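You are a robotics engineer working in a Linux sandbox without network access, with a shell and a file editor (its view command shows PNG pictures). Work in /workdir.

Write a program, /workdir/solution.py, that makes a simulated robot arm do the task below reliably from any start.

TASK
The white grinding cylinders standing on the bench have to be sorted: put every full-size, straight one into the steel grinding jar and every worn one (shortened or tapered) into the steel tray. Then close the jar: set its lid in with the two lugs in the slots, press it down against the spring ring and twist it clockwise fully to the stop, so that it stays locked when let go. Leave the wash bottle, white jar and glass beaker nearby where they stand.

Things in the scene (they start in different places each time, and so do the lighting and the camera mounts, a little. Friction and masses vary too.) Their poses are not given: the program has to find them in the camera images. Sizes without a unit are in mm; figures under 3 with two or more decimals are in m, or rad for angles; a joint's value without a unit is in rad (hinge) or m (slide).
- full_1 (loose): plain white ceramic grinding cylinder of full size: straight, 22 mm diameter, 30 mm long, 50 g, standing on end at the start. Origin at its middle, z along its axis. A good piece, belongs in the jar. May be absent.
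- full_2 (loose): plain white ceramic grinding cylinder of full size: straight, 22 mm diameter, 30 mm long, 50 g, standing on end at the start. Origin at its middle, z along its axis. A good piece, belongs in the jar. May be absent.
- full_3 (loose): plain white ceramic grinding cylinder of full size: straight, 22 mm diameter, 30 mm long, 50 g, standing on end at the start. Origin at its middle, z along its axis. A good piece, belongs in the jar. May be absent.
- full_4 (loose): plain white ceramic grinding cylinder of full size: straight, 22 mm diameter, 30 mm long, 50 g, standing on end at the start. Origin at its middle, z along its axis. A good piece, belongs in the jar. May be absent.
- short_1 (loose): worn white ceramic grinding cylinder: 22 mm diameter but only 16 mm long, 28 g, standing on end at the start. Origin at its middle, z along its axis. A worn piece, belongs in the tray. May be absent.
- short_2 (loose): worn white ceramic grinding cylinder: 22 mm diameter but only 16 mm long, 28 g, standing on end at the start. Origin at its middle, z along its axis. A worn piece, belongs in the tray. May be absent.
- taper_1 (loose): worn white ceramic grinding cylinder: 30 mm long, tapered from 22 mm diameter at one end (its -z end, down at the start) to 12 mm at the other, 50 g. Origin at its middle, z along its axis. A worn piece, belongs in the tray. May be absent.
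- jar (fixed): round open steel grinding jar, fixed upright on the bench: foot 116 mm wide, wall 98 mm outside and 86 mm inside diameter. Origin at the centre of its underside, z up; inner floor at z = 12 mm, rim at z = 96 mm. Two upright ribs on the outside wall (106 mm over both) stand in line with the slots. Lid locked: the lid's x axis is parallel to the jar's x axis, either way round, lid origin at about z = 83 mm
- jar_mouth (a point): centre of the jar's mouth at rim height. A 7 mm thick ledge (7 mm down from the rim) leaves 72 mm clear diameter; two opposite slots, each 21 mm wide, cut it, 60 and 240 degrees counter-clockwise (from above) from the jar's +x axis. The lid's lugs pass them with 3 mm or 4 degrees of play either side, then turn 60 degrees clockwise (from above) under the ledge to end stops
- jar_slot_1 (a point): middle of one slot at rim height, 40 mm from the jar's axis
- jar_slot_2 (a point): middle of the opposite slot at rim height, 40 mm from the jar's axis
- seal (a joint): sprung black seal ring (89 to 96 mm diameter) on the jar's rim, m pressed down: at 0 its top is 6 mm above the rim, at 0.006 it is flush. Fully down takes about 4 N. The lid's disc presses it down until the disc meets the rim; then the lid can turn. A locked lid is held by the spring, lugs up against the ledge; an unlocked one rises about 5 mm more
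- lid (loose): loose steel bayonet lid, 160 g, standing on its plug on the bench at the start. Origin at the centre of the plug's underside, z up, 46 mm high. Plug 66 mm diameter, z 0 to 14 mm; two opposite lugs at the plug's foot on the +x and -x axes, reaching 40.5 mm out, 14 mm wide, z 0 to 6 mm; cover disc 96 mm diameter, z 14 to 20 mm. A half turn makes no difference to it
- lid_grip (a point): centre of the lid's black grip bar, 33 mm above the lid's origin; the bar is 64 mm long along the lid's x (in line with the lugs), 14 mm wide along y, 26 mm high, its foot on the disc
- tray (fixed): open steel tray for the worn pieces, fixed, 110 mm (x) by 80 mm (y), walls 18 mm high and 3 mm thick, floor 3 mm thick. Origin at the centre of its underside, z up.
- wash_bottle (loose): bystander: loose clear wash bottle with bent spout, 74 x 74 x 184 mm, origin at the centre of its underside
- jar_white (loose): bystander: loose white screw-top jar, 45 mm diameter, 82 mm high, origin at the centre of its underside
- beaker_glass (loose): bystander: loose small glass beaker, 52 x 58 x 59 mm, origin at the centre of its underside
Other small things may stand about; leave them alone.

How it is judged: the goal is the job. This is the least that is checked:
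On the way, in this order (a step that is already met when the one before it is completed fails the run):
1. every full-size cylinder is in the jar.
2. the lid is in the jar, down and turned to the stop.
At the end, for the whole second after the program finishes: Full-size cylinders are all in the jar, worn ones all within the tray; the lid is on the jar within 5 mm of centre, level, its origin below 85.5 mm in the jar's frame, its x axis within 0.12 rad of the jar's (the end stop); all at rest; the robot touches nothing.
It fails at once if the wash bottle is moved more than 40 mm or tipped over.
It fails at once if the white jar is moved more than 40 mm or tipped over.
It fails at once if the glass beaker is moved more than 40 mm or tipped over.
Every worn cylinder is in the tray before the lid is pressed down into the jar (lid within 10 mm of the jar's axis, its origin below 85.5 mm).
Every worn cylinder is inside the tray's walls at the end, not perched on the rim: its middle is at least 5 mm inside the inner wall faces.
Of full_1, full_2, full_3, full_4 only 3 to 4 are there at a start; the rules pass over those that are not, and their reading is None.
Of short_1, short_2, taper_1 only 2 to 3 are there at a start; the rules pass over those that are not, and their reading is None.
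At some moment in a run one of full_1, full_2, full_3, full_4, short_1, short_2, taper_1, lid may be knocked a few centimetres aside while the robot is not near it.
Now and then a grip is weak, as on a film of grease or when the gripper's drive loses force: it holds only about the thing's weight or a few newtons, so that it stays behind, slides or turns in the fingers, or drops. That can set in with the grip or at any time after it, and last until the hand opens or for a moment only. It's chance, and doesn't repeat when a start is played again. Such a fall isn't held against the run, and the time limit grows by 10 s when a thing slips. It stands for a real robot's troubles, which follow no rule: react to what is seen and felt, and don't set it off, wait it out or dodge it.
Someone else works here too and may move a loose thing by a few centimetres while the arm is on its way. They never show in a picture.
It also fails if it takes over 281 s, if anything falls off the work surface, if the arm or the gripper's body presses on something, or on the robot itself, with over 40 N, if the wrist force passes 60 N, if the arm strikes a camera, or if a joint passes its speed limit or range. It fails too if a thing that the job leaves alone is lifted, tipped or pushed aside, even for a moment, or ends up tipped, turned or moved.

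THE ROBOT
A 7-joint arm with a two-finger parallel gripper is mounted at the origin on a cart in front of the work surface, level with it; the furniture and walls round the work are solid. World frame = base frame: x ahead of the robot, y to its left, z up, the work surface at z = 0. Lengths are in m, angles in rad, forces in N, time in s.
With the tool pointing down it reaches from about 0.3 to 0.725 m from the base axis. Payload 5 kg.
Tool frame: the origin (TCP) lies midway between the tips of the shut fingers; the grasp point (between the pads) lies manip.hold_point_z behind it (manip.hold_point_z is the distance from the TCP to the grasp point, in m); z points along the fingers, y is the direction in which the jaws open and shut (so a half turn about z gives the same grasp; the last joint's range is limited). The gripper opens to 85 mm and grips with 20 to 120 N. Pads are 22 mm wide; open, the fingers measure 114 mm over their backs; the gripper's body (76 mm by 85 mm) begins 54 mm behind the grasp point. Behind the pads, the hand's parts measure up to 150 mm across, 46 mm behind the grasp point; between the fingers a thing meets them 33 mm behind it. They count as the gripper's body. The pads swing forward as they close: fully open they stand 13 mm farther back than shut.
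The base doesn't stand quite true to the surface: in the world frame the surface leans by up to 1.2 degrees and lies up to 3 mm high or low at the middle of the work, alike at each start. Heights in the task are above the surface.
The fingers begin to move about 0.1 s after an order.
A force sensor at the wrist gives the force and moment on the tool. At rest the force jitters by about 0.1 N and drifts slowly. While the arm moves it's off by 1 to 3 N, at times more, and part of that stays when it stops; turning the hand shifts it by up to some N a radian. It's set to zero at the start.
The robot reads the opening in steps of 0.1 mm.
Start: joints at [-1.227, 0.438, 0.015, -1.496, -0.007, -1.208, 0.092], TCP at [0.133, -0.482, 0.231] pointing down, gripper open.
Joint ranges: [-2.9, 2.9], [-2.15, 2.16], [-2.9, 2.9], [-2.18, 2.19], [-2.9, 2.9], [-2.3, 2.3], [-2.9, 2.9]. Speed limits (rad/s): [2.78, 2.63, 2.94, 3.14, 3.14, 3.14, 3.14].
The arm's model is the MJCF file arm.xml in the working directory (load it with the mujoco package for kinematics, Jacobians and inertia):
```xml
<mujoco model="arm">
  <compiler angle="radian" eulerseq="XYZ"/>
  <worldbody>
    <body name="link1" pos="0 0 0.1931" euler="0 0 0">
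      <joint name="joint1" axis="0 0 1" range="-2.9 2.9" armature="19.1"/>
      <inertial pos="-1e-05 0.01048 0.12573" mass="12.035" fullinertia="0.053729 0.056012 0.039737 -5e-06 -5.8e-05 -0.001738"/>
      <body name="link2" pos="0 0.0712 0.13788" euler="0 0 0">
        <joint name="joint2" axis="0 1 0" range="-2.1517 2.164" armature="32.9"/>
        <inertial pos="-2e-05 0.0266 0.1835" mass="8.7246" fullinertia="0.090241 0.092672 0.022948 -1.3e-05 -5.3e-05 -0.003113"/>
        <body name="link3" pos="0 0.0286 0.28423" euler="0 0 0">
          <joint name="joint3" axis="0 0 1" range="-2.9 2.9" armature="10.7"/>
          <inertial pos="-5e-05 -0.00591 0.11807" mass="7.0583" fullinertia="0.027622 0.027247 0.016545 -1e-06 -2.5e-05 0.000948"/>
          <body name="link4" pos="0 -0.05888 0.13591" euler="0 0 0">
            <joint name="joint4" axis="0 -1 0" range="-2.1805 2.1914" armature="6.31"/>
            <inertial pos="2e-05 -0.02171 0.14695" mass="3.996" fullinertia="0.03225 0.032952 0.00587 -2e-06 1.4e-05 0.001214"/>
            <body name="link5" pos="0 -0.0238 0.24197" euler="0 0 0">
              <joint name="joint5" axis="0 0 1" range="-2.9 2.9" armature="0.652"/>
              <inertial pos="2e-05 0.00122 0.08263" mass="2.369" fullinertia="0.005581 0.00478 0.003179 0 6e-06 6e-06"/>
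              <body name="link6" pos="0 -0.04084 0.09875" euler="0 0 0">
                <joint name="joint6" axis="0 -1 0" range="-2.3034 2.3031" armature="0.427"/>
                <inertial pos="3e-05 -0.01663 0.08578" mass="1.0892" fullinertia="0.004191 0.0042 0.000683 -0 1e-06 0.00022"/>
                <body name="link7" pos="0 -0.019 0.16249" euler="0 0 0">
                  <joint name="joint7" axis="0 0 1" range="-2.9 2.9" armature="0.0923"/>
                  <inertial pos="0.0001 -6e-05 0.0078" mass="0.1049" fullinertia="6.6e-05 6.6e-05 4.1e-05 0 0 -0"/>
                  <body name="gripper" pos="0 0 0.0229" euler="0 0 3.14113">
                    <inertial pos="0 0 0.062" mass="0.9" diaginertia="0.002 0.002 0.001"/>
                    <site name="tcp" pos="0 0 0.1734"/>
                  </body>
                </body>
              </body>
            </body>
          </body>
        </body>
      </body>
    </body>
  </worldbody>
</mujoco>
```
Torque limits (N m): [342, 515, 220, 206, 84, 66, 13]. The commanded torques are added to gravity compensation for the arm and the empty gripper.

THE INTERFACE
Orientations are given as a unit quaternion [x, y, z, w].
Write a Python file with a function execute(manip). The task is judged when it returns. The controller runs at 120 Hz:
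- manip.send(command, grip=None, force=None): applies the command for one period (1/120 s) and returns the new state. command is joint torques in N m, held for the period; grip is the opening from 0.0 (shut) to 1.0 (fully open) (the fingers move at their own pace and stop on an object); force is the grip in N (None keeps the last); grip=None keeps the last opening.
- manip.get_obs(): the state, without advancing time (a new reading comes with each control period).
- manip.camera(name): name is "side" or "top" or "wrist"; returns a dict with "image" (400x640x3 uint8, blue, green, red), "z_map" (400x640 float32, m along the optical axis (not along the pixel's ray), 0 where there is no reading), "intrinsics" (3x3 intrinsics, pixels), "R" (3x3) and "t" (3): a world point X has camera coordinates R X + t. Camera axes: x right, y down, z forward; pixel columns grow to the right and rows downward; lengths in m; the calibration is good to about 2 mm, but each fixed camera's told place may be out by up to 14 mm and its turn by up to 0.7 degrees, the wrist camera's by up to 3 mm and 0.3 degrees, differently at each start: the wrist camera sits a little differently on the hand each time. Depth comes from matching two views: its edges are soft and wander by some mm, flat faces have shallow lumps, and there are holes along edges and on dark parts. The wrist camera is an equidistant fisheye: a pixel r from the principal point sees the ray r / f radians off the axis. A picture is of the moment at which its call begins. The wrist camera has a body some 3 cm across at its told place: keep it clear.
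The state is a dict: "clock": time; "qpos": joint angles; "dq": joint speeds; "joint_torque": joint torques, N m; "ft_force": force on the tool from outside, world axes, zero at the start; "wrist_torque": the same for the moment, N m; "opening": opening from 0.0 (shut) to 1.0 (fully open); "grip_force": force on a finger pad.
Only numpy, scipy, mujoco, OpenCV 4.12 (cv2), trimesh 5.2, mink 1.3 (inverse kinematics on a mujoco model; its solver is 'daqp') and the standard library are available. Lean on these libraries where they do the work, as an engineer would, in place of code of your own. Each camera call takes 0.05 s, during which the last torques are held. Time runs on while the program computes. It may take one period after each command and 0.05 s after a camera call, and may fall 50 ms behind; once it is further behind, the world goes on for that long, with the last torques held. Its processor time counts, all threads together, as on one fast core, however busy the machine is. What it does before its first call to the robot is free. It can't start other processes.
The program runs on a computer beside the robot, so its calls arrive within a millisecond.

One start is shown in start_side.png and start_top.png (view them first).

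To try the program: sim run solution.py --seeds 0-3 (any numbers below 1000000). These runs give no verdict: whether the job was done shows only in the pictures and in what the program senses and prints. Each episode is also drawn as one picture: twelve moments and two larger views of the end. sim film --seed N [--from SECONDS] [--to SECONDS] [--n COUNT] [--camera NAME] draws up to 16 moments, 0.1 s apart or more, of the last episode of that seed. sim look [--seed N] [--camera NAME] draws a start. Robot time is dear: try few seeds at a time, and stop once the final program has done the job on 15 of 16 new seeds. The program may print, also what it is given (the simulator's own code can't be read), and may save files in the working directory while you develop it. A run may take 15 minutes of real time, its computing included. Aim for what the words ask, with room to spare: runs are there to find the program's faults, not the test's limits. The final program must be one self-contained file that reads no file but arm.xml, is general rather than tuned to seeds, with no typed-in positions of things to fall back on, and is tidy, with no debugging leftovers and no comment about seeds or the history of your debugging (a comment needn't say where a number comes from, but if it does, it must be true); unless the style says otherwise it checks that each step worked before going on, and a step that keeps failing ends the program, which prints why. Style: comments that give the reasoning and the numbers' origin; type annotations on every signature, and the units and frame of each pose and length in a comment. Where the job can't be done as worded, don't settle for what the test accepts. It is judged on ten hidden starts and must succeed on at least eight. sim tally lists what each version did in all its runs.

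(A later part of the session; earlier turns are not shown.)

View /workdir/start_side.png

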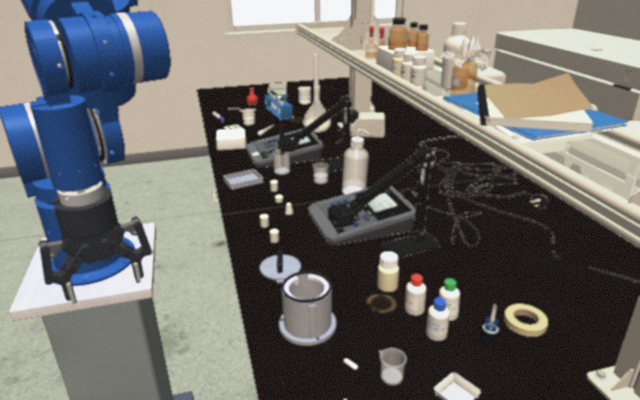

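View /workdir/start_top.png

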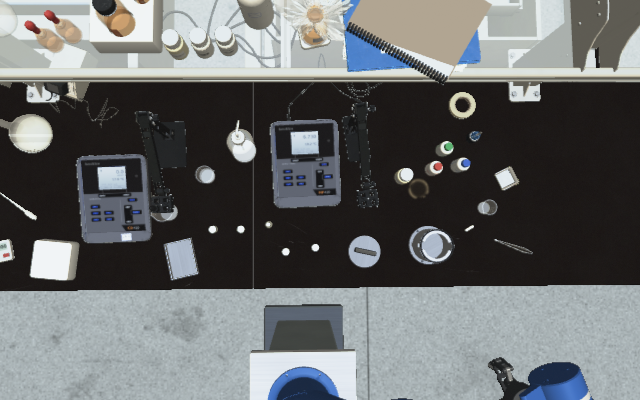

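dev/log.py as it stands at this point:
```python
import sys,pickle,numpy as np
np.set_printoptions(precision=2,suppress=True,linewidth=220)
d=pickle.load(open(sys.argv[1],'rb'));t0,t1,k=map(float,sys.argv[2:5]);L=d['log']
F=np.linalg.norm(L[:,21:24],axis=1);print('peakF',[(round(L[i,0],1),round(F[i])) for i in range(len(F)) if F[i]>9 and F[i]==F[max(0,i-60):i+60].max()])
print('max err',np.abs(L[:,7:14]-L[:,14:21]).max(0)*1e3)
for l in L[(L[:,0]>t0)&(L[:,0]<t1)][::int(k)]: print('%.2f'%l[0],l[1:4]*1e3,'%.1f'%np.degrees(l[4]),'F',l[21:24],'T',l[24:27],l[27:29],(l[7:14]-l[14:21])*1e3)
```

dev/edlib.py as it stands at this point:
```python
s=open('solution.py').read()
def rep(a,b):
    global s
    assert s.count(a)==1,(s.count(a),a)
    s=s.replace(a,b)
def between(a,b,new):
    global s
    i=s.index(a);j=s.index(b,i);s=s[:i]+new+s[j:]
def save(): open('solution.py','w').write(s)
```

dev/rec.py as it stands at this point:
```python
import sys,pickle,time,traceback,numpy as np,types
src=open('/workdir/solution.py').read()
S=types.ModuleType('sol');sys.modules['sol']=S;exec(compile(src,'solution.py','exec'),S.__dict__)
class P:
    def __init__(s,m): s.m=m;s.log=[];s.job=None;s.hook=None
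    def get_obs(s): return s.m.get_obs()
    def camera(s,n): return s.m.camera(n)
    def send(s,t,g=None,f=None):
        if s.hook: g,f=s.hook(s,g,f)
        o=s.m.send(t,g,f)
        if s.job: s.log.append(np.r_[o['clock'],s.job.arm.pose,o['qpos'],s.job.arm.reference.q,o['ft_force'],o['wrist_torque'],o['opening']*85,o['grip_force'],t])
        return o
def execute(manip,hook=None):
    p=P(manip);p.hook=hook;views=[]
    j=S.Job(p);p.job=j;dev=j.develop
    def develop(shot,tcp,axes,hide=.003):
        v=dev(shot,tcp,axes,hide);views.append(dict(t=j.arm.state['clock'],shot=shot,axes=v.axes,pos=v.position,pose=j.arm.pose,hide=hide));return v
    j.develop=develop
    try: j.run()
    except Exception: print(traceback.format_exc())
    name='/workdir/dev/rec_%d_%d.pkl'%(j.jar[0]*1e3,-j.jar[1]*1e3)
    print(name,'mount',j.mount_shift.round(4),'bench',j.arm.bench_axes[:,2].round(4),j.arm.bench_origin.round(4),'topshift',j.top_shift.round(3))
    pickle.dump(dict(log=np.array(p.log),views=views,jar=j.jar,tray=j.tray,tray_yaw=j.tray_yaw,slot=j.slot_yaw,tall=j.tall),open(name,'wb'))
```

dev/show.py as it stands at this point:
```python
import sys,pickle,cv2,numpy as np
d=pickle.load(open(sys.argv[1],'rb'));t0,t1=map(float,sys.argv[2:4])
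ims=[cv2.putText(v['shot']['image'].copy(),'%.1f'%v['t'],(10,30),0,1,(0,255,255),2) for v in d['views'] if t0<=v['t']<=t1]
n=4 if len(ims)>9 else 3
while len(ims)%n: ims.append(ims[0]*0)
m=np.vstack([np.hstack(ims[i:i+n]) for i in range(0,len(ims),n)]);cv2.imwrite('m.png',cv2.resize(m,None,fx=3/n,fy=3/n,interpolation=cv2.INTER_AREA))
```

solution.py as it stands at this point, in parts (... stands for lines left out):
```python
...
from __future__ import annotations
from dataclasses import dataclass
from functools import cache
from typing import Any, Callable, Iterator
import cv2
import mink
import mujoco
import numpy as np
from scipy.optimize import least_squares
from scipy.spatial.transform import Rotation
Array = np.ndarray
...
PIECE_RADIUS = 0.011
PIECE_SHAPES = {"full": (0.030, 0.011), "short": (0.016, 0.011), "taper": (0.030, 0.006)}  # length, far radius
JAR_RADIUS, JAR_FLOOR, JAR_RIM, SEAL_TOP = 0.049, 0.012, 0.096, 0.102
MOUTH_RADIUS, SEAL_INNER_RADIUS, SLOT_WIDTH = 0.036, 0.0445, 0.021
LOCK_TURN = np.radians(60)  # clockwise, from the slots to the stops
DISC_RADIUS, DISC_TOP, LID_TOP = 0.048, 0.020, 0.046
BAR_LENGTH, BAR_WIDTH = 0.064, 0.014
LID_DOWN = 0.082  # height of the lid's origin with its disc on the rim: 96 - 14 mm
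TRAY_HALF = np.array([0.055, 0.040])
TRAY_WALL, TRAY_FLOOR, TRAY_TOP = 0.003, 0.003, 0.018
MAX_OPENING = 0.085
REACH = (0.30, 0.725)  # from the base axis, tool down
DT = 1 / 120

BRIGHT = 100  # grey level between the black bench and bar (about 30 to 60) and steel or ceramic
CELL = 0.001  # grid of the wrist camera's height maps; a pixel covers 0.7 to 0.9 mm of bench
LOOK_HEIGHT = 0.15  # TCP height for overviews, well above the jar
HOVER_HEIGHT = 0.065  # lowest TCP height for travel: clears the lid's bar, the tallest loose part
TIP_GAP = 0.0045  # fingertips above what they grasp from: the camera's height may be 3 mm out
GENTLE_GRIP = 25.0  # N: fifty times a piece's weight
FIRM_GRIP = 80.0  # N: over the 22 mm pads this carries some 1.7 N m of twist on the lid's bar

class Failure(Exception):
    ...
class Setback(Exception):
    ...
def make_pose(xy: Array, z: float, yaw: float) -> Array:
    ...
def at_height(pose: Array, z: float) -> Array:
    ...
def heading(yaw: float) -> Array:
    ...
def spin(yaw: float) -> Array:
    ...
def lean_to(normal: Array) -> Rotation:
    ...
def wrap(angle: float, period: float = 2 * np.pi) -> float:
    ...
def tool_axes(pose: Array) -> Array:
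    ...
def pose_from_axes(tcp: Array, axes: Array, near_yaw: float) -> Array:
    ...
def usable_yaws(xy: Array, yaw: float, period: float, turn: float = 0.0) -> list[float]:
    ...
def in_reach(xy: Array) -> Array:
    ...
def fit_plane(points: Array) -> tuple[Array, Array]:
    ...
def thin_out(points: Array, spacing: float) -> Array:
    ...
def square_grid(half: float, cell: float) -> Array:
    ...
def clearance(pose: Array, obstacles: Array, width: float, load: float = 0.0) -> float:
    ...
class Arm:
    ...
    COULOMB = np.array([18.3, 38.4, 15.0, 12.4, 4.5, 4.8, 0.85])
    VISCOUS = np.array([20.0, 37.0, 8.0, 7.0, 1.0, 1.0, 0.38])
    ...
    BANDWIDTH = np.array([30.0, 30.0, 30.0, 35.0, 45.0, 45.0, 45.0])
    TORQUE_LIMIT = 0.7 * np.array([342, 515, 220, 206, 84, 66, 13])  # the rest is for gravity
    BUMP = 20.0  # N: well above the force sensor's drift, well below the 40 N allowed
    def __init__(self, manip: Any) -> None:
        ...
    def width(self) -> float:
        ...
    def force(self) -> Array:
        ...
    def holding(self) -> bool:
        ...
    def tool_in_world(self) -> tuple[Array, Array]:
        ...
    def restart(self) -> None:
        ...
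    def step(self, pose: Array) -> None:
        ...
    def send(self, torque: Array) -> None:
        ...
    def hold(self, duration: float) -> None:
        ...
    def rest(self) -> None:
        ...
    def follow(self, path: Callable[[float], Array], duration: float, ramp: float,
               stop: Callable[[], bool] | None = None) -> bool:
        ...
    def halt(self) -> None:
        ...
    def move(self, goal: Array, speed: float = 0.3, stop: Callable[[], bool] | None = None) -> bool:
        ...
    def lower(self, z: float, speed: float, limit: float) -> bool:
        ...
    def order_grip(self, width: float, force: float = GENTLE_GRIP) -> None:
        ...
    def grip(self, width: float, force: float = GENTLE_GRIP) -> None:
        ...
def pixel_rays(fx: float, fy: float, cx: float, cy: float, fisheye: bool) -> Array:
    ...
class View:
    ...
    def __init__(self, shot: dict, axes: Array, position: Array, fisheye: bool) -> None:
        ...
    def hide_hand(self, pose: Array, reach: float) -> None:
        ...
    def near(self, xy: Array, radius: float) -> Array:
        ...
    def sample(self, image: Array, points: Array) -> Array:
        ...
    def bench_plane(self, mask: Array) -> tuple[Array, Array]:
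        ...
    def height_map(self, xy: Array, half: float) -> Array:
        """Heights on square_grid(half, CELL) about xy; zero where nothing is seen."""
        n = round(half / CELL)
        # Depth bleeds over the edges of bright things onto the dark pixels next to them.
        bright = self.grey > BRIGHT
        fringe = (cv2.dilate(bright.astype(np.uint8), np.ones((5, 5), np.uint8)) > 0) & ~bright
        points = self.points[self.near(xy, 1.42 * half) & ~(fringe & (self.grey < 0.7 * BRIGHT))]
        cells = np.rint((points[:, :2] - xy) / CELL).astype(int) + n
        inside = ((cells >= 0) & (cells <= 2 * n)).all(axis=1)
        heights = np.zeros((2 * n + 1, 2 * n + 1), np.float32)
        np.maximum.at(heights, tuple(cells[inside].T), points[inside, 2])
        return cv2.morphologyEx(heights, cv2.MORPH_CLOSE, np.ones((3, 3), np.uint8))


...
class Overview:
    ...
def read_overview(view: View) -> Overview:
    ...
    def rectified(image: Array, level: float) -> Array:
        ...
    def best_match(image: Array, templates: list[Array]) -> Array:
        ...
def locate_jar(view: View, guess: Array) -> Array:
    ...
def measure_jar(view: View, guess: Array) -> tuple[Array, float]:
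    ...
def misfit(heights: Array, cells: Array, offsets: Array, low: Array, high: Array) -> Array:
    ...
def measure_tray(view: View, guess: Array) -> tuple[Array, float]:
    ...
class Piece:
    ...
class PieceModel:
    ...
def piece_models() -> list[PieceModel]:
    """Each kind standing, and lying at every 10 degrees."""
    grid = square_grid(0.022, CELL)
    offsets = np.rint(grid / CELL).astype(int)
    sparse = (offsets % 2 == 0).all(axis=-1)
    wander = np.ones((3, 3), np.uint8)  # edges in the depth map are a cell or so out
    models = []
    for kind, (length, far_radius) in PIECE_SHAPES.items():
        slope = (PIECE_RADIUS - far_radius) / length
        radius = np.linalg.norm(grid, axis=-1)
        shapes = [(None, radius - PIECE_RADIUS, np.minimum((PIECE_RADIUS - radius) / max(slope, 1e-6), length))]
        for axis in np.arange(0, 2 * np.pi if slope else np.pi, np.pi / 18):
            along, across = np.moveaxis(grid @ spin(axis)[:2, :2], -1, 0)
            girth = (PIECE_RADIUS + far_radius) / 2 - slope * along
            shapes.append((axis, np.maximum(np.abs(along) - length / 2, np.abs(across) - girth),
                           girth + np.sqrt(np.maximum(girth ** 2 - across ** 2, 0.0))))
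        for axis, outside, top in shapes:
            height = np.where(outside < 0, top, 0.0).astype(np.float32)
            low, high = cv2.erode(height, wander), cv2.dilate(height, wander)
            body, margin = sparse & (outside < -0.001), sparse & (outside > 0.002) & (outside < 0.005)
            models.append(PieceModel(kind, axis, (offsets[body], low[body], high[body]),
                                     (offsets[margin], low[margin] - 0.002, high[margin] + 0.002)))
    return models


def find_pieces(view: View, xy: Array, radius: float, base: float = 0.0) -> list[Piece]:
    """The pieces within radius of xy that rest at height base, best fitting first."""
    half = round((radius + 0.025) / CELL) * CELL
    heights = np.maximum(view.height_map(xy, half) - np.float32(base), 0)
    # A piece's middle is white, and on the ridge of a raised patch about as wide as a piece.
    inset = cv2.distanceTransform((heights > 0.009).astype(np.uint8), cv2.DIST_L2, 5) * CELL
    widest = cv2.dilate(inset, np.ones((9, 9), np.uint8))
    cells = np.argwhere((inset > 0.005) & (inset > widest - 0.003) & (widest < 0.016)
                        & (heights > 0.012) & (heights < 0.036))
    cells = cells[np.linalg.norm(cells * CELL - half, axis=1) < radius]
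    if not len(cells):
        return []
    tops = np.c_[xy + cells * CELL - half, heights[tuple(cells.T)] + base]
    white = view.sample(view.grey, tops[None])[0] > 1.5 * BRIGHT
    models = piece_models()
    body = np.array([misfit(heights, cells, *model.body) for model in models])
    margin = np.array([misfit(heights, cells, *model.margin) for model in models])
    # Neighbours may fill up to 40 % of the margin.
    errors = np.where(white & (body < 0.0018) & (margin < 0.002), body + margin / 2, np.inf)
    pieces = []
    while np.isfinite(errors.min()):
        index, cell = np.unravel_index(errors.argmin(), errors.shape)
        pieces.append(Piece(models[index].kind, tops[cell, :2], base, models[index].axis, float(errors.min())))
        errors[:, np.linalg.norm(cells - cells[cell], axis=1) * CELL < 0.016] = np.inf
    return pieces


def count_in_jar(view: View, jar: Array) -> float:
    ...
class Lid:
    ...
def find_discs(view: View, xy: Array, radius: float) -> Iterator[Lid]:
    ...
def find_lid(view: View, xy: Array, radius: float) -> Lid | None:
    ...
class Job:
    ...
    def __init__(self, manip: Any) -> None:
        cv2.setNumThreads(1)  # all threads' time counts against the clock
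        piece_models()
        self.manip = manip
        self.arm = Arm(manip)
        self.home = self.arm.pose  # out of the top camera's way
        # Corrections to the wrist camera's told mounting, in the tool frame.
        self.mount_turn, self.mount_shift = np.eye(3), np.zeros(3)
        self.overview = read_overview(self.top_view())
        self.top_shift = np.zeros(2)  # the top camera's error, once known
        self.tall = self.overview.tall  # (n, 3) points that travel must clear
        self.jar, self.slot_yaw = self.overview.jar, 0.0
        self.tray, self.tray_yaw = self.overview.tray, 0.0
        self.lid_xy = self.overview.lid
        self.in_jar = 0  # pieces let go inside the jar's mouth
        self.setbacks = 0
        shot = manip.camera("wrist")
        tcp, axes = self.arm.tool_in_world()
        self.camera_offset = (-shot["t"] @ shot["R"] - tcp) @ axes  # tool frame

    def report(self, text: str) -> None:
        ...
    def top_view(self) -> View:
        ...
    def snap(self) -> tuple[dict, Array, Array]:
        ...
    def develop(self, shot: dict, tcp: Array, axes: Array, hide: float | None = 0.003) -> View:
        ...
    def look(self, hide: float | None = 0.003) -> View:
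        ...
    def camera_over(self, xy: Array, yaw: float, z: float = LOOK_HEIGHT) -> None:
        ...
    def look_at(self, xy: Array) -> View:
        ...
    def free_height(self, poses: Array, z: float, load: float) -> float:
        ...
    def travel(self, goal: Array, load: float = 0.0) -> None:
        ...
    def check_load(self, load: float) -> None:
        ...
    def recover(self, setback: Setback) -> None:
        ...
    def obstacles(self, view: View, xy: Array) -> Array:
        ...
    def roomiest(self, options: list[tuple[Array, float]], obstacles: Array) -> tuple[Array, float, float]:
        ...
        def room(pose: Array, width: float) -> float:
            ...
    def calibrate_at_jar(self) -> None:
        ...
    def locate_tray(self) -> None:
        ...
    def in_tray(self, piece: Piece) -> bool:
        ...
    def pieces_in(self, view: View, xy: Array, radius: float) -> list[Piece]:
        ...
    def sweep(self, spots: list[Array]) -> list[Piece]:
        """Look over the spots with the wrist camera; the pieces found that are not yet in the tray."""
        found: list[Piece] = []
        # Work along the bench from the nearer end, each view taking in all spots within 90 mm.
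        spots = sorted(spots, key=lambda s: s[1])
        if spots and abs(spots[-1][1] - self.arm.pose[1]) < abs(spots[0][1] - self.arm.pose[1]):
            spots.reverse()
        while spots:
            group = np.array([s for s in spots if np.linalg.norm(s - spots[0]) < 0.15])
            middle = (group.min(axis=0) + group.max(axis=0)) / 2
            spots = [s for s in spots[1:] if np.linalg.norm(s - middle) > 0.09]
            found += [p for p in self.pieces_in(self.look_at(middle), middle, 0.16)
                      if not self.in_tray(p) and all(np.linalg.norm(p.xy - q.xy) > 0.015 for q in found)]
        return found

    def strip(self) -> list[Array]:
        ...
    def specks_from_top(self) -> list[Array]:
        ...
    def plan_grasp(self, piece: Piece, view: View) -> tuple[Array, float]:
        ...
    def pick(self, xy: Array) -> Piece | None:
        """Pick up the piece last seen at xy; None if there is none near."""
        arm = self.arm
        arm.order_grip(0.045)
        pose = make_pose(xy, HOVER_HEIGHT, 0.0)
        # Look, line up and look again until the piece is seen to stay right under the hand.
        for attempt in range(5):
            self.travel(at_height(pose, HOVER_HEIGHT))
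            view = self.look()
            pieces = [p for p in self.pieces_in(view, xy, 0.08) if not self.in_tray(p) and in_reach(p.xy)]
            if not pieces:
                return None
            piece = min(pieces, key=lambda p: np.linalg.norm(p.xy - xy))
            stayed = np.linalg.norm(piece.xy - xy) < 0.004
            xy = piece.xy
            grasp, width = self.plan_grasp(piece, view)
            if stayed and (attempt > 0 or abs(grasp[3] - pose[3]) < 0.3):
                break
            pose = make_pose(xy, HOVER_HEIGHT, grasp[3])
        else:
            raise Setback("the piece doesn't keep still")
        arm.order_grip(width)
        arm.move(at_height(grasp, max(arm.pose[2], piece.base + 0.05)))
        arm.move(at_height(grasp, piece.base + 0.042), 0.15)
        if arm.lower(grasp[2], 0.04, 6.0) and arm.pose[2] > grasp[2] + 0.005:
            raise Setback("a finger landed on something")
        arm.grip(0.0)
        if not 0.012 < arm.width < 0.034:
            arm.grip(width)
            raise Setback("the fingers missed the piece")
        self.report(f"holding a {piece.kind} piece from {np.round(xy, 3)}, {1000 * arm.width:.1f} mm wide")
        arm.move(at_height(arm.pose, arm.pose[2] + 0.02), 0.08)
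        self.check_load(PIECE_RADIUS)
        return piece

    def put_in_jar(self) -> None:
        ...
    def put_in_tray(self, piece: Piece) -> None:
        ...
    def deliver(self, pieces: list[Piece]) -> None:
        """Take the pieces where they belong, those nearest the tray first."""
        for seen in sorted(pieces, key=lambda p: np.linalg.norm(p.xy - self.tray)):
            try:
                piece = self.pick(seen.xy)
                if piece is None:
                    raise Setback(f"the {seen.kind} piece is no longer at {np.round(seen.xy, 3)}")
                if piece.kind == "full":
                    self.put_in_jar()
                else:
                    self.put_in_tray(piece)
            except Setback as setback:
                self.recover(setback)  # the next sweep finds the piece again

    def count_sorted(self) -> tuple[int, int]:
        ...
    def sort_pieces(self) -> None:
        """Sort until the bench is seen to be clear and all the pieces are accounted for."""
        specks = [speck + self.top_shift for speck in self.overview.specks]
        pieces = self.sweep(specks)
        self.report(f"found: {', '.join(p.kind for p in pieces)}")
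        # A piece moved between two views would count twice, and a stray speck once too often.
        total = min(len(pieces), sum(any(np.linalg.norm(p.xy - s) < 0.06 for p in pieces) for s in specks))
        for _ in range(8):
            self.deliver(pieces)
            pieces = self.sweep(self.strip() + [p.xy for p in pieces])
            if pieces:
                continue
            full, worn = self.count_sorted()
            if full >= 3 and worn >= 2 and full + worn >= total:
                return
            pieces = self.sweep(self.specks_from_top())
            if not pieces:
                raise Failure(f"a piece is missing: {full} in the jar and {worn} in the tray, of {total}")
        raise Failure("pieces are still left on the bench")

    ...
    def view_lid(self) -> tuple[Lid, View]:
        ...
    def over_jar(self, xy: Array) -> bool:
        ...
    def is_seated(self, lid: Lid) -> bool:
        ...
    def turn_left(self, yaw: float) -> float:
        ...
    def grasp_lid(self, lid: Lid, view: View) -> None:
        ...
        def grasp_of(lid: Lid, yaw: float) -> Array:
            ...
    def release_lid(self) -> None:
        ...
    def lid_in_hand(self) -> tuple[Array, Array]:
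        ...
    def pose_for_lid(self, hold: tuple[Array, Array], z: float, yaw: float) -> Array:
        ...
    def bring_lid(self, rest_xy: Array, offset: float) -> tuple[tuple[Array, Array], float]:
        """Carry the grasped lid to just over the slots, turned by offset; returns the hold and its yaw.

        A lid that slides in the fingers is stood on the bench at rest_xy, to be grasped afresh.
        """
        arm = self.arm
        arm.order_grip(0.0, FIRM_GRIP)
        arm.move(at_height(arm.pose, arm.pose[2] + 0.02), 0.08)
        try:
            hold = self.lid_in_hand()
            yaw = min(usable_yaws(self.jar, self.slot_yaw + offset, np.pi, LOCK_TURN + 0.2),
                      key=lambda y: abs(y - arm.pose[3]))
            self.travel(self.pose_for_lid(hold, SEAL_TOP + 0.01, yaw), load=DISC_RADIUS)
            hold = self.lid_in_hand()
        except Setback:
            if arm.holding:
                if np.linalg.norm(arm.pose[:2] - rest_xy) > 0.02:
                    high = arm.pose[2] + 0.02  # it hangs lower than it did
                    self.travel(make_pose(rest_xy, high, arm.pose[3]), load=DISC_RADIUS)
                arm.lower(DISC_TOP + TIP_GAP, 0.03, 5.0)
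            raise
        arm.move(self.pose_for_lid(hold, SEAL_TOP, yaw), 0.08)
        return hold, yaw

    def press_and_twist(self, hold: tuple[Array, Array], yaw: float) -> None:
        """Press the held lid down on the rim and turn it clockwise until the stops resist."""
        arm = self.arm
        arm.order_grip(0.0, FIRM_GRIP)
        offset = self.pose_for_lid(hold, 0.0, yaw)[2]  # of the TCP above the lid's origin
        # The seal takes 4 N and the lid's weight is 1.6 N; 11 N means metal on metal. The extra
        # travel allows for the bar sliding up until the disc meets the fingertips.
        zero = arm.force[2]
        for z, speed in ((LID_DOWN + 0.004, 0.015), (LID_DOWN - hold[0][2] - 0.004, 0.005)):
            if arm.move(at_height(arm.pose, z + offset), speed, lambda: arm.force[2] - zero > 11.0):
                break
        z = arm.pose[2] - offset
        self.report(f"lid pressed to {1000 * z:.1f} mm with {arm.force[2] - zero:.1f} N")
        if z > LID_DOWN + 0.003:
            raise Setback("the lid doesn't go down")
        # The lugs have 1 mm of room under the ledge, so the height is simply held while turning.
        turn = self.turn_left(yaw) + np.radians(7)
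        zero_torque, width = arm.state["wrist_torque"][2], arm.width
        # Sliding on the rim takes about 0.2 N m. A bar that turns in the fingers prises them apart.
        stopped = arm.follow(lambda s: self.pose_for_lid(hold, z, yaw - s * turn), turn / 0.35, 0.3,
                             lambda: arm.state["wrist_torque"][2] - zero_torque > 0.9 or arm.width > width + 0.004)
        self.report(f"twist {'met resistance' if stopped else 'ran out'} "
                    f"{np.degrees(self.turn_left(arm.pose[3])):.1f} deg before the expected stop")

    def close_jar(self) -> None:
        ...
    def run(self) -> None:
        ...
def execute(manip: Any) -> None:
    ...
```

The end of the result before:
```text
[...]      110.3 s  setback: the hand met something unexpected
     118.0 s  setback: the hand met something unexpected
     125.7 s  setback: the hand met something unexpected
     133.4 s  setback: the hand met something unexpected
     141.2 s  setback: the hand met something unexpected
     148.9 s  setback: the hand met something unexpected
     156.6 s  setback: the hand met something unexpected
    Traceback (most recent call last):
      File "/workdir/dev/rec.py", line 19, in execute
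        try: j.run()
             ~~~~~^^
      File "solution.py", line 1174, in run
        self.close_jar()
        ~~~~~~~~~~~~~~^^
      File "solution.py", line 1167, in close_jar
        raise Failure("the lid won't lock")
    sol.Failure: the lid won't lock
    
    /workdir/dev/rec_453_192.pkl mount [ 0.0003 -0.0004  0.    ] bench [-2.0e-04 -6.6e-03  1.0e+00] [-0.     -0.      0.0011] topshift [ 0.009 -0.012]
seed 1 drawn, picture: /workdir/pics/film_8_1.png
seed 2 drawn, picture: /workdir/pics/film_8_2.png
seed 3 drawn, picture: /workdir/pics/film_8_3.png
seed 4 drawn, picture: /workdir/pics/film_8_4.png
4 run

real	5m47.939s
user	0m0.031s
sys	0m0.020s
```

```bash
cd /workdir; wc solution.py; ls -la dev/*.pkl; python dev/log.py dev/rec_442_198.pkl 38.6 44.9 14 | cut -c1-100; python dev/show.py dev/rec_442_198.pkl 35 43
```

View /workdir/m.png

```bash
cd /workdir; sim film --seed 3 --from 15.3 --to 17.2 --n 12 --camera wrist
```

```text
 1183  7719 62173 solution.py
-rw-r--r-- 1 agent agent  5377837 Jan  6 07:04 dev/cap0_1799219093137.pkl
-rw-r--r-- 1 agent agent  5377837 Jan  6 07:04 dev/cap0_1799219094549.pkl
-rw-r--r-- 1 agent agent 31717808 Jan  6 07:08 dev/cap1_1799219290937.pkl
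-rw-r--r-- 1 agent agent 67108864 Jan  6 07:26 dev/rec_429_197.pkl
-rw-r--r-- 1 agent agent 48029684 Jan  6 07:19 dev/rec_442_198.pkl
-rw-r--r-- 1 agent agent 67108864 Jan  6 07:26 dev/rec_453_192.pkl
-rw-r--r-- 1 agent agent 67108864 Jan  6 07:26 dev/rec_463_374.pkl
-rw-r--r-- 1 agent agent 67108864 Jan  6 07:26 dev/rec_472_374.pkl
peakF [(np.float64(15.6), 9), (np.float64(27.3), 17), (np.float64(38.8), 16), (np.float64(44.9), 22)
max err [0.52 0.5  0.28 0.69 1.52 1.82 2.54]
38.61 [531.8 102.8   4.5] 0.0 F [-2.95 -1.39  0.16] T [-0.06  0.1   0.02] [38.05  0.  ] [-0.03 -0.08
38.73 [531.8 102.8   4.5] 0.0 F [-2.87 -1.34  0.08] T [-0.04  0.1   0.03] [32.14  0.  ] [-0.02 -0.08
38.84 [531.8 102.8   4.5] 0.0 F [-3.91 -1.04 12.55] T [0.03 0.24 0.03] [20.1  29.79] [-0.02 -0.15 -0
38.96 [531.8 102.8   4.5] 0.0 F [-3.82 -1.06 12.09] T [0.02 0.27 0.02] [20.1  29.75] [-0.02 -0.16 -0
39.08 [531.8  102.8    4.95] 0.0 F [-3.3  -0.99 -0.72] T [-0.04  0.13  0.03] [20.1  29.31] [-0.02  0
39.19 [531.8  102.8    8.84] 0.0 F [-3.53 -1.15 -1.08] T [-0.05  0.1   0.03] [20.1  29.32] [ 0.02  0
39.31 [531.8  102.8   16.16] 0.0 F [-3.21 -1.29 -0.51] T [-0.05  0.11  0.02] [20.1  29.32] [ 0.11  0
39.42 [531.8  102.8   22.39] 0.0 F [-3.29 -1.73  0.22] T [-0.06  0.1   0.03] [20.1  29.33] [ 0.19  0
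39.54 [531.8  102.8   24.46] 0.0 F [-3.23 -1.35 -0.25] T [-0.04  0.12  0.02] [20.1  29.32] [ 0.21  0
39.66 [531.8 102.8  24.5] 0.0 F [-3.07 -1.14 -0.3 ] T [-0.05  0.1   0.03] [20.1  29.33] [ 0.21  0.08
39.77 [531.8  102.8   25.95] 0.0 F [-3.4  -1.54 -1.03] T [-0.05  0.11  0.03] [20.1  29.33] [ 0.22  0
39.89 [531.8  102.8   36.58] 0.0 F [-2.79 -2.01 -0.69] T [-0.05  0.1   0.03] [20.1  29.33] [ 0.34 -0
40.01 [531.8  102.8   55.31] 0.0 F [-3.14 -1.37 -0.27] T [-0.05  0.11  0.01] [20.1  29.33] [ 0.1  -0
40.12 [531.8  102.8   70.41] 0.0 F [-3.15 -1.13  0.46] T [-0.06  0.1   0.04] [21.71  1.53] [ 0.07  0
40.24 [531.8  102.8   74.94] 0.0 F [-2.98 -1.52  0.12] T [-0.06  0.1   0.02] [18.6  29.29] [ 0.12  0
40.36 [531.8 102.8  75. ] 0.0 F [-2.89 -1.43 -0.31] T [-0.05  0.09  0.02] [18.6 29.3] [ 0.12  0.12 -
40.48 [530.96 104.8   75.  ] 0.1 F [-2.18 -2.43 -0.43] T [-0.13  0.07  0.02] [18.6 29.3] [-0.18  0.1
40.59 [525.71 117.32  75.  ] 0.7 F [-2.57 -2.49 -0.47] T [-0.1   0.08  0.02] [18.6 29.3] [ 0.   -0.0
40.71 [516.98 138.15  75.  ] 1.6 F [-2.69 -2.78  0.24] T [-0.07  0.11  0.02] [18.6 29.3] [ 0.01 -0.0
40.83 [507.97 159.67  75.  ] 2.6 F [-3.47 -1.55 -0.22] T [-0.06  0.11  0.03] [18.6 29.3] [-0.06  0. 
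40.94 [498.95 181.19  75.  ] 3.6 F [-3.51 -1.78 -0.24] T [-0.07  0.11  0.03] [18.6 29.3] [-0.02  0. 
41.06 [489.93 202.71  75.  ] 4.6 F [-3.75 -2.19 -0.56] T [-0.06  0.11  0.03] [18.6  29.31] [-0.01  0
41.17 [480.91 224.23  75.  ] 5.6 F [-2.75 -1.97  0.47] T [-0.06  0.08  0.01] [18.6  29.31] [-0.01 -0
41.29 [471.9  245.75  75.  ] 6.6 F [-2.89 -1.95 -0.22] T [-0.07  0.11  0.03] [18.6  29.31] [ 0.   -0
41.41 [462.88 267.27  75.  ] 7.6 F [-2.78 -1.75 -1.1 ] T [-0.05  0.1   0.03] [18.6  29.31] [ 0.01 -0
41.52 [453.86 288.79  75.  ] 8.6 F [-3.2  -2.41 -0.17] T [-0.05  0.11  0.02] [18.6  29.31] [ 0.   -0
41.64 [444.85 310.32  75.  ] 9.6 F [-3.52 -2.2  -0.3 ] T [-0.06  0.11  0.03] [18.6  29.31] [ 0.   -0
41.76 [435.83 331.84  75.  ] 10.6 F [-2.77 -1.06 -0.46] T [-0.08  0.1   0.04] [18.6  29.31] [ 0.   -
41.88 [427.48 351.76  75.  ] 11.5 F [-3.87 -1.28  0.11] T [-0.01  0.12  0.03] [18.6  29.31] [ 0.07  
41.99 [423.35 361.63  75.  ] 12.0 F [-3.39 -1.26 -0.46] T [-0.01  0.13  0.02] [18.6  29.31] [-0.05 -
42.11 [422.95 362.56  75.  ] 12.0 F [-3.32 -1.94 -0.44] T [-0.07  0.11  0.02] [18.6  29.31] [-0.11 -
42.23 [422.95 362.56  75.  ] 12.0 F [-3.18 -1.96 -0.59] T [-0.07  0.12  0.02] [18.6  29.31] [-0.12 -
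42.39 [423.21 362.61  75.  ] 12.0 F [-3.73 -1.95 -0.24] T [-0.06  0.15  0.02] [18.6  29.31] [ 0.11 -
42.51 [427.53 363.53  75.  ] 12.0 F [-4.   -2.31 -0.39] T [-0.07  0.15  0.04] [18.6  29.31] [ 0.07 -
42.62 [437.63 365.68  75.  ] 12.0 F [-3.17 -2.06 -0.03] T [-0.07  0.11  0.02] [18.6  29.31] [-0.02  
42.74 [447.72 367.82  75.  ] 12.0 F [-2.63 -2.06 -0.24] T [-0.06  0.07  0.03] [18.6  29.31] [ 0.    
42.86 [452.04 368.74  75.  ] 12.0 F [-2.91 -1.69 -0.19] T [-0.08  0.08  0.03] [18.6  29.31] [ 0.03 -
42.98 [452.3 368.8  75. ] 12.0 F [-3.38 -1.82 -0.12] T [-0.07  0.12  0.03] [18.6  29.31] [ 0.1  -0.1
43.09 [452.3  368.8   74.69] 12.0 F [-3.04 -1.69  0.47] T [-0.05  0.1   0.03] [18.6  29.31] [ 0.1  -
43.21 [452.3  368.8   70.62] 12.0 F [-3.21 -1.85  0.41] T [-0.06  0.11  0.03] [18.6  29.31] [ 0.06 -
43.33 [452.3  368.8   61.81] 12.0 F [-3.07 -1.95  0.23] T [-0.06  0.1   0.03] [18.6  29.31] [-0.01  
43.44 [452.3  368.8   53.45] 12.0 F [-3.34 -2.2  -0.81] T [-0.05  0.11  0.04] [18.6  29.31] [-0.08  
43.56 [452.3  368.8   50.15] 12.0 F [-3.28 -1.76 -0.58] T [-0.07  0.13  0.04] [18.6  29.31] [-0.11 -
43.67 [452.3 368.8  50. ] 12.0 F [-3.33 -1.86 -0.08] T [-0.07  0.12  0.03] [18.6  29.31] [-0.11 -0.1
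43.79 [452.3  368.8   49.82] 12.0 F [-3.29 -1.82  0.36] T [-0.05  0.1   0.03] [18.6  29.31] [-0.1  -
43.91 [452.3  368.8   47.95] 12.0 F [-3.08 -2.11 -0.05] T [-0.07  0.11  0.03] [18.6  29.31] [-0.12  
44.02 [452.3  368.8   44.17] 12.0 F [-3.14 -2.15  0.  ] T [-0.08  0.12  0.02] [18.6  29.31] [-0.15  
44.14 [452.3  368.8   40.08] 12.0 F [-3.2  -1.41 -0.19] T [-0.06  0.11  0.04] [18.6  29.31] [-0.19 -
44.26 [452.3 368.8  36. ] 12.0 F [-3.06 -2.04 -0.41] T [-0.07  0.11  0.04] [18.6  29.31] [-0.22 -0.0
44.38 [452.3  368.8   31.92] 12.0 F [-3.56 -2.01 -0.62] T [-0.08  0.11  0.03] [18.6  29.31] [-0.25 -
44.49 [452.3  368.8   27.83] 12.0 F [-2.96 -1.8  -0.37] T [-0.08  0.1   0.04] [18.6  29.31] [-0.19 -
44.61 [452.3  368.8   23.75] 12.0 F [-3.12 -2.41  0.13] T [-0.07  0.12  0.03] [18.6  29.31] [ 0.06 -
44.73 [452.3  368.8   19.67] 12.0 F [-3.15 -2.01 -0.73] T [-0.07  0.11  0.03] [18.6  29.31] [ 0.03  
44.84 [452.3  368.8   15.58] 12.0 F [-3.35 -1.64 -0.52] T [-0.08  0.1   0.02] [18.6  29.31] [-0.   -
```

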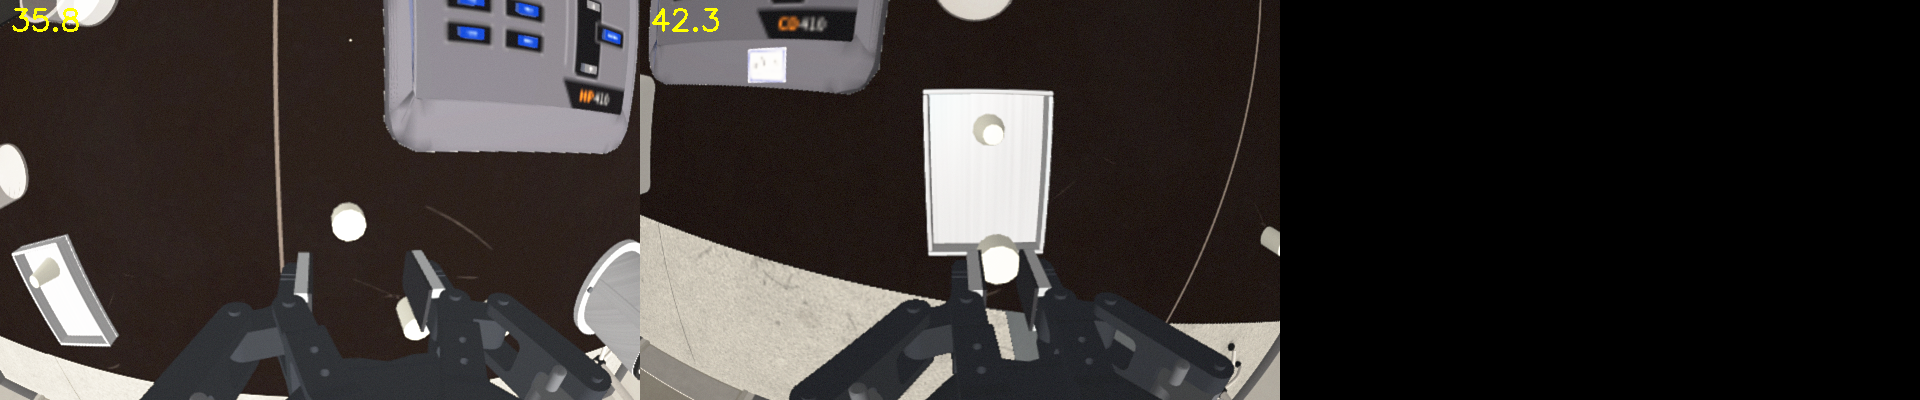

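```text
picture: /workdir/pics/part_0_3.png
```

```bash
cd /workdir; rm dev/rec_429* dev/rec_453* dev/rec_46* dev/rec_47*; cat > dev/ed4.py <<'E'
from edlib import *
rep('''        arm.order_grip(0.0, FIRM_GRIP)
        arm.move(at_height(arm.pose, arm.pose[2] + 0.02), 0.08)
''','''        arm.move(at_height(arm.pose, arm.pose[2] + 0.02), 0.08)
        arm.grip(0.0, FIRM_GRIP)  # only now: squeezing harder would press the lid on the bench
''')
rep('''        arm.order_grip(0.0, FIRM_GRIP)
        offset =''','''        arm.grip(0.0, FIRM_GRIP)
        offset =''')
rep('''        # Depth bleeds over the edges of bright things onto the dark pixels next to them.
        bright = self.grey > BRIGHT
        fringe = (cv2.dilate(bright.astype(np.uint8), np.ones((5, 5), np.uint8)) > 0) & ~bright
        points = self.points[self.near(xy, 1.42 * half) & ~(fringe & (self.grey < 0.7 * BRIGHT))]
''','''        points = self.points[self.near(xy, 1.42 * half)]
''')
rep("(outside > 0.002) & (outside < 0.005)","(outside > 0.003) & (outside < 0.006)")
rep("grid = square_grid(0.022, CELL)","grid = square_grid(0.024, CELL)")
save()
E
python dev/ed4.py
cat > dev/off2.py <<'E'
import sys;sys.path.insert(0,'.')
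import pickle,numpy as np
from solution import *
for f in sys.argv[1:]:
  d=pickle.load(open(f,'rb'))
  for r in d['views']:
    s=r['shot']
    if s['z_map'].dtype==np.uint16: s=dict(s,z_map=s['z_map'].astype('f4')*5e-5,image=cv2.imdecode(s['image'],1))
    v=View(s,r['axes'],r['pos'],True)
    if r['hide']: v.hide_hand(r['pose'],r['hide'])
    xy=r['pose'][:2]+.05*heading(r['pose'][3])
    P=find_pieces(v,xy,.2)
    print('%.1f z%.0f'%(r['t'],r['pose'][2]*1e3),' | '.join('%s%s %.0f,%.0f e%.2f g%.0f'%(p.kind,'' if p.axis is None else '@%.0f'%np.degrees(p.axis),*p.xy*1e3,p.error*1e3,v.sample(v.grey,np.r_[p.xy,.022 if p.axis is not None else PIECE_SHAPES[p.kind][0]][None,None])[0,0]) for p in P))
E
python dev/off2.py dev/rec_442_198.pkl
python - <<'E'
s=open('/workdir/dev/rec.py').read()
s=s.replace("shot=shot,","shot=shot,").replace("    pickle.dump(","""    for v in views:
        sh=v['shot'];v['shot']=dict(sh,image=S.cv2.imencode('.jpg',sh['image'],[1,97])[1],z_map=np.clip(sh['z_map']/5e-5,0,65535).astype('u2'))
    pickle.dump(""").replace("log=np.array(p.log)","log=np.array(p.log,'f4')").replace("views=views","views=views[-95:]")
open('/workdir/dev/rec.py','w').write(s)
s=open('/workdir/dev/show.py').read()
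s=s.replace("v['shot']['image'].copy()","cv2.imdecode(v['shot']['image'],1)")
open('/workdir/dev/show.py','w').write(s)
E
cat > dev/inj.py <<'E'
import types,sys,numpy as np
R=types.ModuleType('rec');exec(open('/workdir/dev/rec.py').read(),R.__dict__)
st=dict(until=0,done=set(),w=0)
def hook(p,g,f):
    if p.job is None: return g,f
    a=p.job.arm;t=a.state['clock'];pose=a.pose
    if t<st['until']: return st['w'],f
    if g>0 or not a.holding or a.state['grip_force']<15: return g,f
    var=int(p.job.tray[0]*1e3)%3
    lid=f>60;dj=np.linalg.norm(pose[:2]-p.job.jar);fast=np.abs(a.speed[0])>.15
    ev=None
    if not lid and fast and pose[2]>.12 and dj<(.2,.09,.13)[var]: ev='full'
    elif not lid and fast and pose[2]<.1 and np.linalg.norm(pose[:2]-p.job.tray)<(.09,.12,.06)[var]: ev='worn'
    elif lid and pose[2]>.13 and dj<(.13,.01,.03)[var]: ev='lid'
    elif lid and dj<.01 and pose[2]<.112 and a.speed[6]>.2 and p.job.turn_left(pose[3])<.6: ev='twist'
    if ev and ev not in st['done']:
        st['done'].add(ev);st['until']=t+(.3 if ev!='twist' else 1.);st['w']=(a.width+(.012 if ev!='twist' else .03))/.085
        print('      INJECT',ev,var,round(t,1),pose[:3].round(3));return st['w'],f
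    return g,f
def execute(manip): R.execute(manip,hook)
E
```

```text
2.5 z170 
5.9 z150 
5.9 z150 short@80 473,-401 e2.34 g205
5.9 z147 
5.9 z147 short@10 477,-400 e2.42 g204 | taper@290 532,-389 e2.56 g160
9.0 z150 taper 534,180 e0.79 g251
10.3 z150 taper 535,180 e0.38 g255 | short 533,103 e0.45 g255 | full 447,-25 e0.92 g255 | full 448,143 e1.05 g255 | full 456,52 e1.17 g255 | full 598,70 e2.30 g151
11.2 z150 full 444,-26 e0.92 g255 | short 532,104 e1.03 g255 | full 447,142 e1.09 g255 | full 455,51 e1.20 g255
12.6 z65 taper 535,181 e0.62 g255 | short 533,104 e0.88 g255 | full 449,144 e1.01 g255
18.7 z75 
24.2 z65 short 533,103 e0.51 g255 | full 456,51 e0.79 g255 | full 447,-24 e0.87 g255 | full 448,144 e1.00 g255
35.8 z65 short 532,104 e0.52 g255
42.3 z75 taper 481,375 e1.59 g254
47.6 z65 full 447,-24 e0.77 g255 | full 456,50 e0.89 g255
58.4 z65 full 445,-26 e0.97 g255
69.5 z150 
70.5 z150 
71.6 z150 
72.6 z150 taper 480,374 e1.71 g255 | taper@120 451,372 e2.20 g255
73.5 z150 taper 481,375 e1.39 g254 | short@30 454,369 e2.06 g254
74.4 z150 taper 480,375 e1.32 g255 | short@30 453,368 e1.83 g254
76.6 z150 
77.6 z150 
79.1 z79 
82.4 z54 
84.6 z142 
93.6 z170
```

```bash
cd /workdir; cat > dev/ed5.py <<'E'
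from edlib import *
rep("[0] > 1.5 * BRIGHT","[0] > WHITE")
rep('''CELL = 0.001''','''WHITE = 185  # grey level between the meters' grey cases (about 150) and the top of a piece (about 250)
CELL = 0.001''')
rep('''        self.setbacks = 0
''','''        self.setbacks = 0
        self.false_leads: list[Array] = []  # (x, y) where a closer look showed no piece at all
''')
rep('''                if piece is None:
                    raise Setback(f"the {seen.kind} piece is no longer at {np.round(seen.xy, 3)}")
''','''                if piece is None:
                    self.false_leads.append(seen.xy)
                    raise Setback(f"no piece at {np.round(seen.xy, 3)} after all")
''')
rep('''            found += [p for p in self.pieces_in(self.look_at(middle), middle, 0.16)
                      if not self.in_tray(p) and all(np.linalg.norm(p.xy - q.xy) > 0.015 for q in found)]
''','''            known = [p.xy for p in found] + self.false_leads
            found += [p for p in self.pieces_in(self.look_at(middle), middle, 0.16)
                      if not self.in_tray(p) and all(np.linalg.norm(p.xy - xy) > 0.015 for xy in known)]
''')
rep('''            pieces = self.sweep(self.specks_from_top())
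''','''            self.false_leads.clear()
            pieces = self.sweep(self.specks_from_top())
''')
save()
E
python dev/ed5.py; time sim run dev/inj.py --seeds 1-4
```

```text
seed 1: ran (166.02 s, 1.38 s of it while the program computed)
  peaks (forces smoothed over 0.04 s; joint_speed as a share of its limit): {'wrist_N': 3.65, 'joint_speed': 0.55}; upsets: ['short_1 knocked at 41.4 s']
  printed:
       5.4 s  jar at [ 0.4725 -0.3745], slots at 38.7 deg
       8.3 s  tray at [0.412 0.368], heading 174 deg
      11.2 s  found: taper, short, short, full, full, full, full
      15.8 s  holding a full piece from [0.46  0.227], 21.0 mm wide
          INJECT full 0 19.7 [ 0.474 -0.175  0.142]
      20.9 s  setback: it slipped out of the fingers
      27.1 s  holding a short piece from [0.53  0.259], 20.3 mm wide
          INJECT worn 0 28.9 [0.472 0.302 0.075]
      29.8 s  setback: it slipped out of the fingers
      34.2 s  holding a full piece from [0.537 0.182], 21.0 mm wide
      47.4 s  holding a taper piece from [0.451 0.14 ], 17.4 mm wide
      60.8 s  holding a short piece from [0.502 0.156], 20.4 mm wide
      72.8 s  holding a full piece from [0.454 0.049], 21.0 mm wide
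      85.0 s  holding a full piece from [ 0.46  -0.034], 21.0 mm wide
      99.5 s  setback: no piece at [0.439 0.396] after all
     102.8 s  setback: no room for the fingers round a short piece
     112.0 s  setback: no room for the fingers round a short piece
     121.2 s  setback: no room for the fingers round a short piece
     130.3 s  setback: no room for the fingers round a short piece
     139.4 s  setback: no room for the fingers round a short piece
     148.6 s  setback: no room for the fingers round a short piece
     157.8 s  setback: no room for the fingers round a short piece
    Traceback (most recent call last):
      File "<string>", line 19, in execute
      File "solution.py", line 1175, in run
        self.sort_pieces()
        ~~~~~~~~~~~~~~~~^^
      File "solution.py", line 1004, in sort_pieces
        raise Failure("pieces are still left on the bench")
    sol.Failure: pieces are still left on the bench
    
    /workdir/dev/rec_472_374.pkl mount [0.0019 0.0014 0.    ] bench [-5.0e-04 -6.6e-03  1.0e+00] [-0.     -0.      0.0031] topshift [ 0.008 -0.02 ]
seed 2: ran (199.68 s, 0.79 s of it while the program computed)
  peaks (forces smoothed over 0.04 s; joint_speed as a share of its limit): {'wrist_N': 29.51, 'joint_speed': 0.56}; upsets: ['full_1 was moved 19 mm at 7.9 s', 'taper_1 knocked at 55.0 s']
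  printed:
       5.6 s  jar at [ 0.4291 -0.1975], slots at -85.7 deg
       8.6 s  tray at [0.439 0.364], heading 177 deg
      10.7 s  found: short, short, taper, full, full, full, full
      15.1 s  holding a short piece from [0.463 0.225], 20.4 mm wide
          INJECT worn 1 16.7 [0.455 0.245 0.075]
      17.6 s  setback: it slipped out of the fingers
      21.8 s  holding a full piece from [0.548 0.258], 21.0 mm wide
          INJECT full 1 25.5 [ 0.459 -0.113  0.142]
      26.2 s  setback: it slipped out of the fingers
      31.6 s  holding a short piece from [0.536 0.183], 20.4 mm wide
      44.0 s  holding a taper piece from [0.456 0.148], 17.5 mm wide
      56.5 s  holding a full piece from [0.522 0.094], 21.0 mm wide
      67.7 s  holding a full piece from [0.458 0.053], 21.0 mm wide
      78.5 s  holding a full piece from [ 0.459 -0.031], 21.0 mm wide
      95.9 s  holding a short piece from [0.44  0.286], 20.4 mm wide
     109.4 s  holding a full piece from [ 0.507 -0.027], 20.9 mm wide
     125.0 s  3 pieces in the tray; 4 let go in the jar, which holds the volume of 4.4
          INJECT lid 1 132.5 [ 0.432 -0.206  0.142]
     134.9 s  setback: it slipped out of the fingers
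     136.4 s  lid seen at 87.9 mm, 60.1 deg before the stop
     142.4 s  lid pressed to 82.2 mm with 13.0 N
          INJECT twist 1 143.9 [ 0.429 -0.197  0.107]
     144.2 s  twist met resistance 31.5 deg before the expected stop
     147.7 s  lid seen at 82.9 mm, 31.9 deg before the stop
     153.3 s  setback: the hand met something unexpected
     155.2 s  lid seen at 82.9 mm, 31.5 deg before the stop
     160.8 s  setback: the hand met something unexpected
     162.7 s  lid seen at 82.9 mm, 31.4 deg before the stop
     168.3 s  setback: the hand met something unexpected
     170.2 s  lid seen at 82.9 mm, 31.6 deg before the stop
     175.8 s  setback: the hand met something unexpected
     177.8 s  lid seen at 82.9 mm, 30.9 deg before the stop
     183.3 s  setback: the hand met something unexpected
     185.2 s  lid seen at 82.9 mm, 30.7 deg before the stop
     190.8 s  setback: the hand met something unexpected
     192.7 s  lid seen at 82.9 mm, 30.2 deg before the stop
     198.3 s  setback: the hand met something unexpected
    Traceback (most recent call last):
      File "<string>", line 19, in execute
      File "solution.py", line 1176, in run
        self.close_jar()
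        ~~~~~~~~~~~~~~^^
      File "solution.py", line 1169, in close_jar
        raise Failure("the lid won't lock")
    sol.Failure: the lid won't lock
    
    /workdir/dev/rec_429_197.pkl mount [ 0.0032 -0.0007  0.    ] bench [-1.0e-04 -6.6e-03  1.0e+00] [-0.     -0.      0.0029] topshift [-0.009 -0.002]
seed 3: ran (193.68 s, 0.62 s of it while the program computed)
  peaks (forces smoothed over 0.04 s; joint_speed as a share of its limit): {'wrist_N': 39.68, 'joint_speed': 0.55}; upsets: ['full_1 was moved 25 mm at 6.7 s', 'lid knocked at 34.5 s']
  printed:
       5.3 s  jar at [ 0.4638 -0.3741], slots at 88.6 deg
       8.9 s  tray at [0.417 0.358], heading 177 deg
      11.0 s  found: short, short, full, taper, full, full
      14.7 s  holding a short piece from [0.457 0.224], 20.2 mm wide
      15.4 s  setback: it slipped out of the fingers
      20.1 s  holding a short piece from [0.535 0.263], 20.2 mm wide
          INJECT worn 2 22.1 [0.457 0.314 0.075]
      22.8 s  setback: it slipped out of the fingers
      27.1 s  holding a full piece from [0.539 0.174], 20.9 mm wide
          INJECT full 2 31.0 [ 0.488 -0.248  0.142]
      31.9 s  setback: it slipped out of the fingers
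      37.7 s  holding a full piece from [0.465 0.136], 21.0 mm wide
      49.8 s  holding a taper piece from [0.459 0.059], 16.7 mm wide
      62.2 s  holding a full piece from [ 0.444 -0.003], 21.0 mm wide
      79.6 s  holding a short piece from [0.456 0.224], 20.2 mm wide
      98.8 s  holding a full piece from [ 0.552 -0.278], 21.2 mm wide
     114.9 s  3 pieces in the tray; 3 let go in the jar, which holds the volume of 3.2
          INJECT lid 2 123.2 [ 0.456 -0.345  0.142]
     125.6 s  setback: it slipped out of the fingers
     127.1 s  lid seen at 87.6 mm, 59.5 deg before the stop
     133.3 s  lid pressed to 81.9 mm with 14.7 N
     134.6 s  setback: the hand met something unexpected
     136.7 s  lid seen at 87.6 mm, 59.4 deg before the stop
     142.9 s  lid pressed to 82.0 mm with 12.9 N
     144.2 s  setback: the hand met something unexpected
     146.3 s  lid seen at 87.6 mm, 59.7 deg before the stop
     152.5 s  lid pressed to 81.9 mm with 14.4 N
          INJECT twist 2 153.9 [ 0.464 -0.374  0.106]
     154.2 s  twist met resistance 31.5 deg before the expected stop
     157.2 s  lid seen at 82.6 mm, 31.9 deg before the stop
     162.7 s  setback: the hand met something unexpected
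     164.6 s  lid seen at 82.6 mm, 32.1 deg before the stop
     170.1 s  setback: the hand met something unexpected
     172.0 s  lid seen at 82.6 mm, 32.0 deg before the stop
     177.5 s  setback: the hand met something unexpected
     179.4 s  lid seen at 82.6 mm, 31.6 deg before the stop
     184.9 s  setback: the hand met something unexpected
     186.8 s  lid seen at 82.6 mm, 31.3 deg before the stop
     192.3 s  setback: the hand met something unexpected
    Traceback (most recent call last):
      File "<string>", line 19, in execute
      File "solution.py", line 1176, in run
        self.close_jar()
        ~~~~~~~~~~~~~~^^
      File "solution.py", line 1169, in close_jar
        raise Failure("the lid won't lock")
    sol.Failure: the lid won't lock
    
    /workdir/dev/rec_463_374.pkl mount [ 0.0005 -0.0009  0.    ] bench [-2.0e-04 -6.7e-03  1.0e+00] [-0.     -0.      0.0054] topshift [-0.001  0.01 ]
seed 4: ran (148.54 s, 0.97 s of it while the program computed)
  peaks (forces smoothed over 0.04 s; joint_speed as a share of its limit): {'wrist_N': 3.62, 'joint_speed': 0.56}
  printed:
       5.6 s  jar at [ 0.453  -0.1922], slots at -89.6 deg
       8.0 s  tray at [0.436 0.372], heading 177 deg
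      10.1 s  found: short, short, full, full, full, taper
      13.8 s  holding a short piece from [0.455 0.224], 20.5 mm wide
          INJECT worn 1 15.5 [0.445 0.253 0.075]
      16.4 s  setback: it slipped out of the fingers
      20.5 s  holding a full piece from [0.535 0.259], 21.1 mm wide
          INJECT full 1 24.2 [ 0.476 -0.106  0.142]
      24.9 s  setback: it slipped out of the fingers
      30.2 s  holding a full piece from [0.532 0.176], 21.1 mm wide
      42.1 s  holding a short piece from [0.464 0.142], 20.5 mm wide
      54.8 s  holding a full piece from [0.465 0.048], 21.1 mm wide
      65.5 s  holding a full piece from [ 0.461 -0.02 ], 21.1 mm wide
      78.4 s  setback: no room for the fingers round a short piece
      84.1 s  holding a full piece from [ 0.422 -0.041], 20.7 mm wide
      97.2 s  setback: no room for the fingers round a short piece
     106.1 s  setback: no room for the fingers round a short piece
     114.9 s  setback: no room for the fingers round a short piece
     123.7 s  setback: no room for the fingers round a short piece
     132.4 s  setback: no room for the fingers round a short piece
     141.2 s  setback: no room for the fingers round a short piece
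    Traceback (most recent call last):
      File "<string>", line 19, in execute
      File "solution.py", line 1175, in run
        self.sort_pieces()
        ~~~~~~~~~~~~~~~~^^
      File "solution.py", line 1004, in sort_pieces
        raise Failure("pieces are still left on the bench")
    sol.Failure: pieces are still left on the bench
    
    /workdir/dev/rec_453_192.pkl mount [ 0.0003 -0.0005  0.    ] bench [-3.0e-04 -6.5e-03  1.0e+00] [-0.     -0.      0.0011] topshift [ 0.009 -0.012]
seed 1 drawn, picture: /workdir/pics/film_12_1.png
seed 2 drawn, picture: /workdir/pics/film_12_2.png
seed 3 drawn, picture: /workdir/pics/film_12_3.png
seed 4 drawn, picture: /workdir/pics/film_12_4.png
4 run

real	6m50.093s
user	0m0.034s
sys	0m0.021s
```

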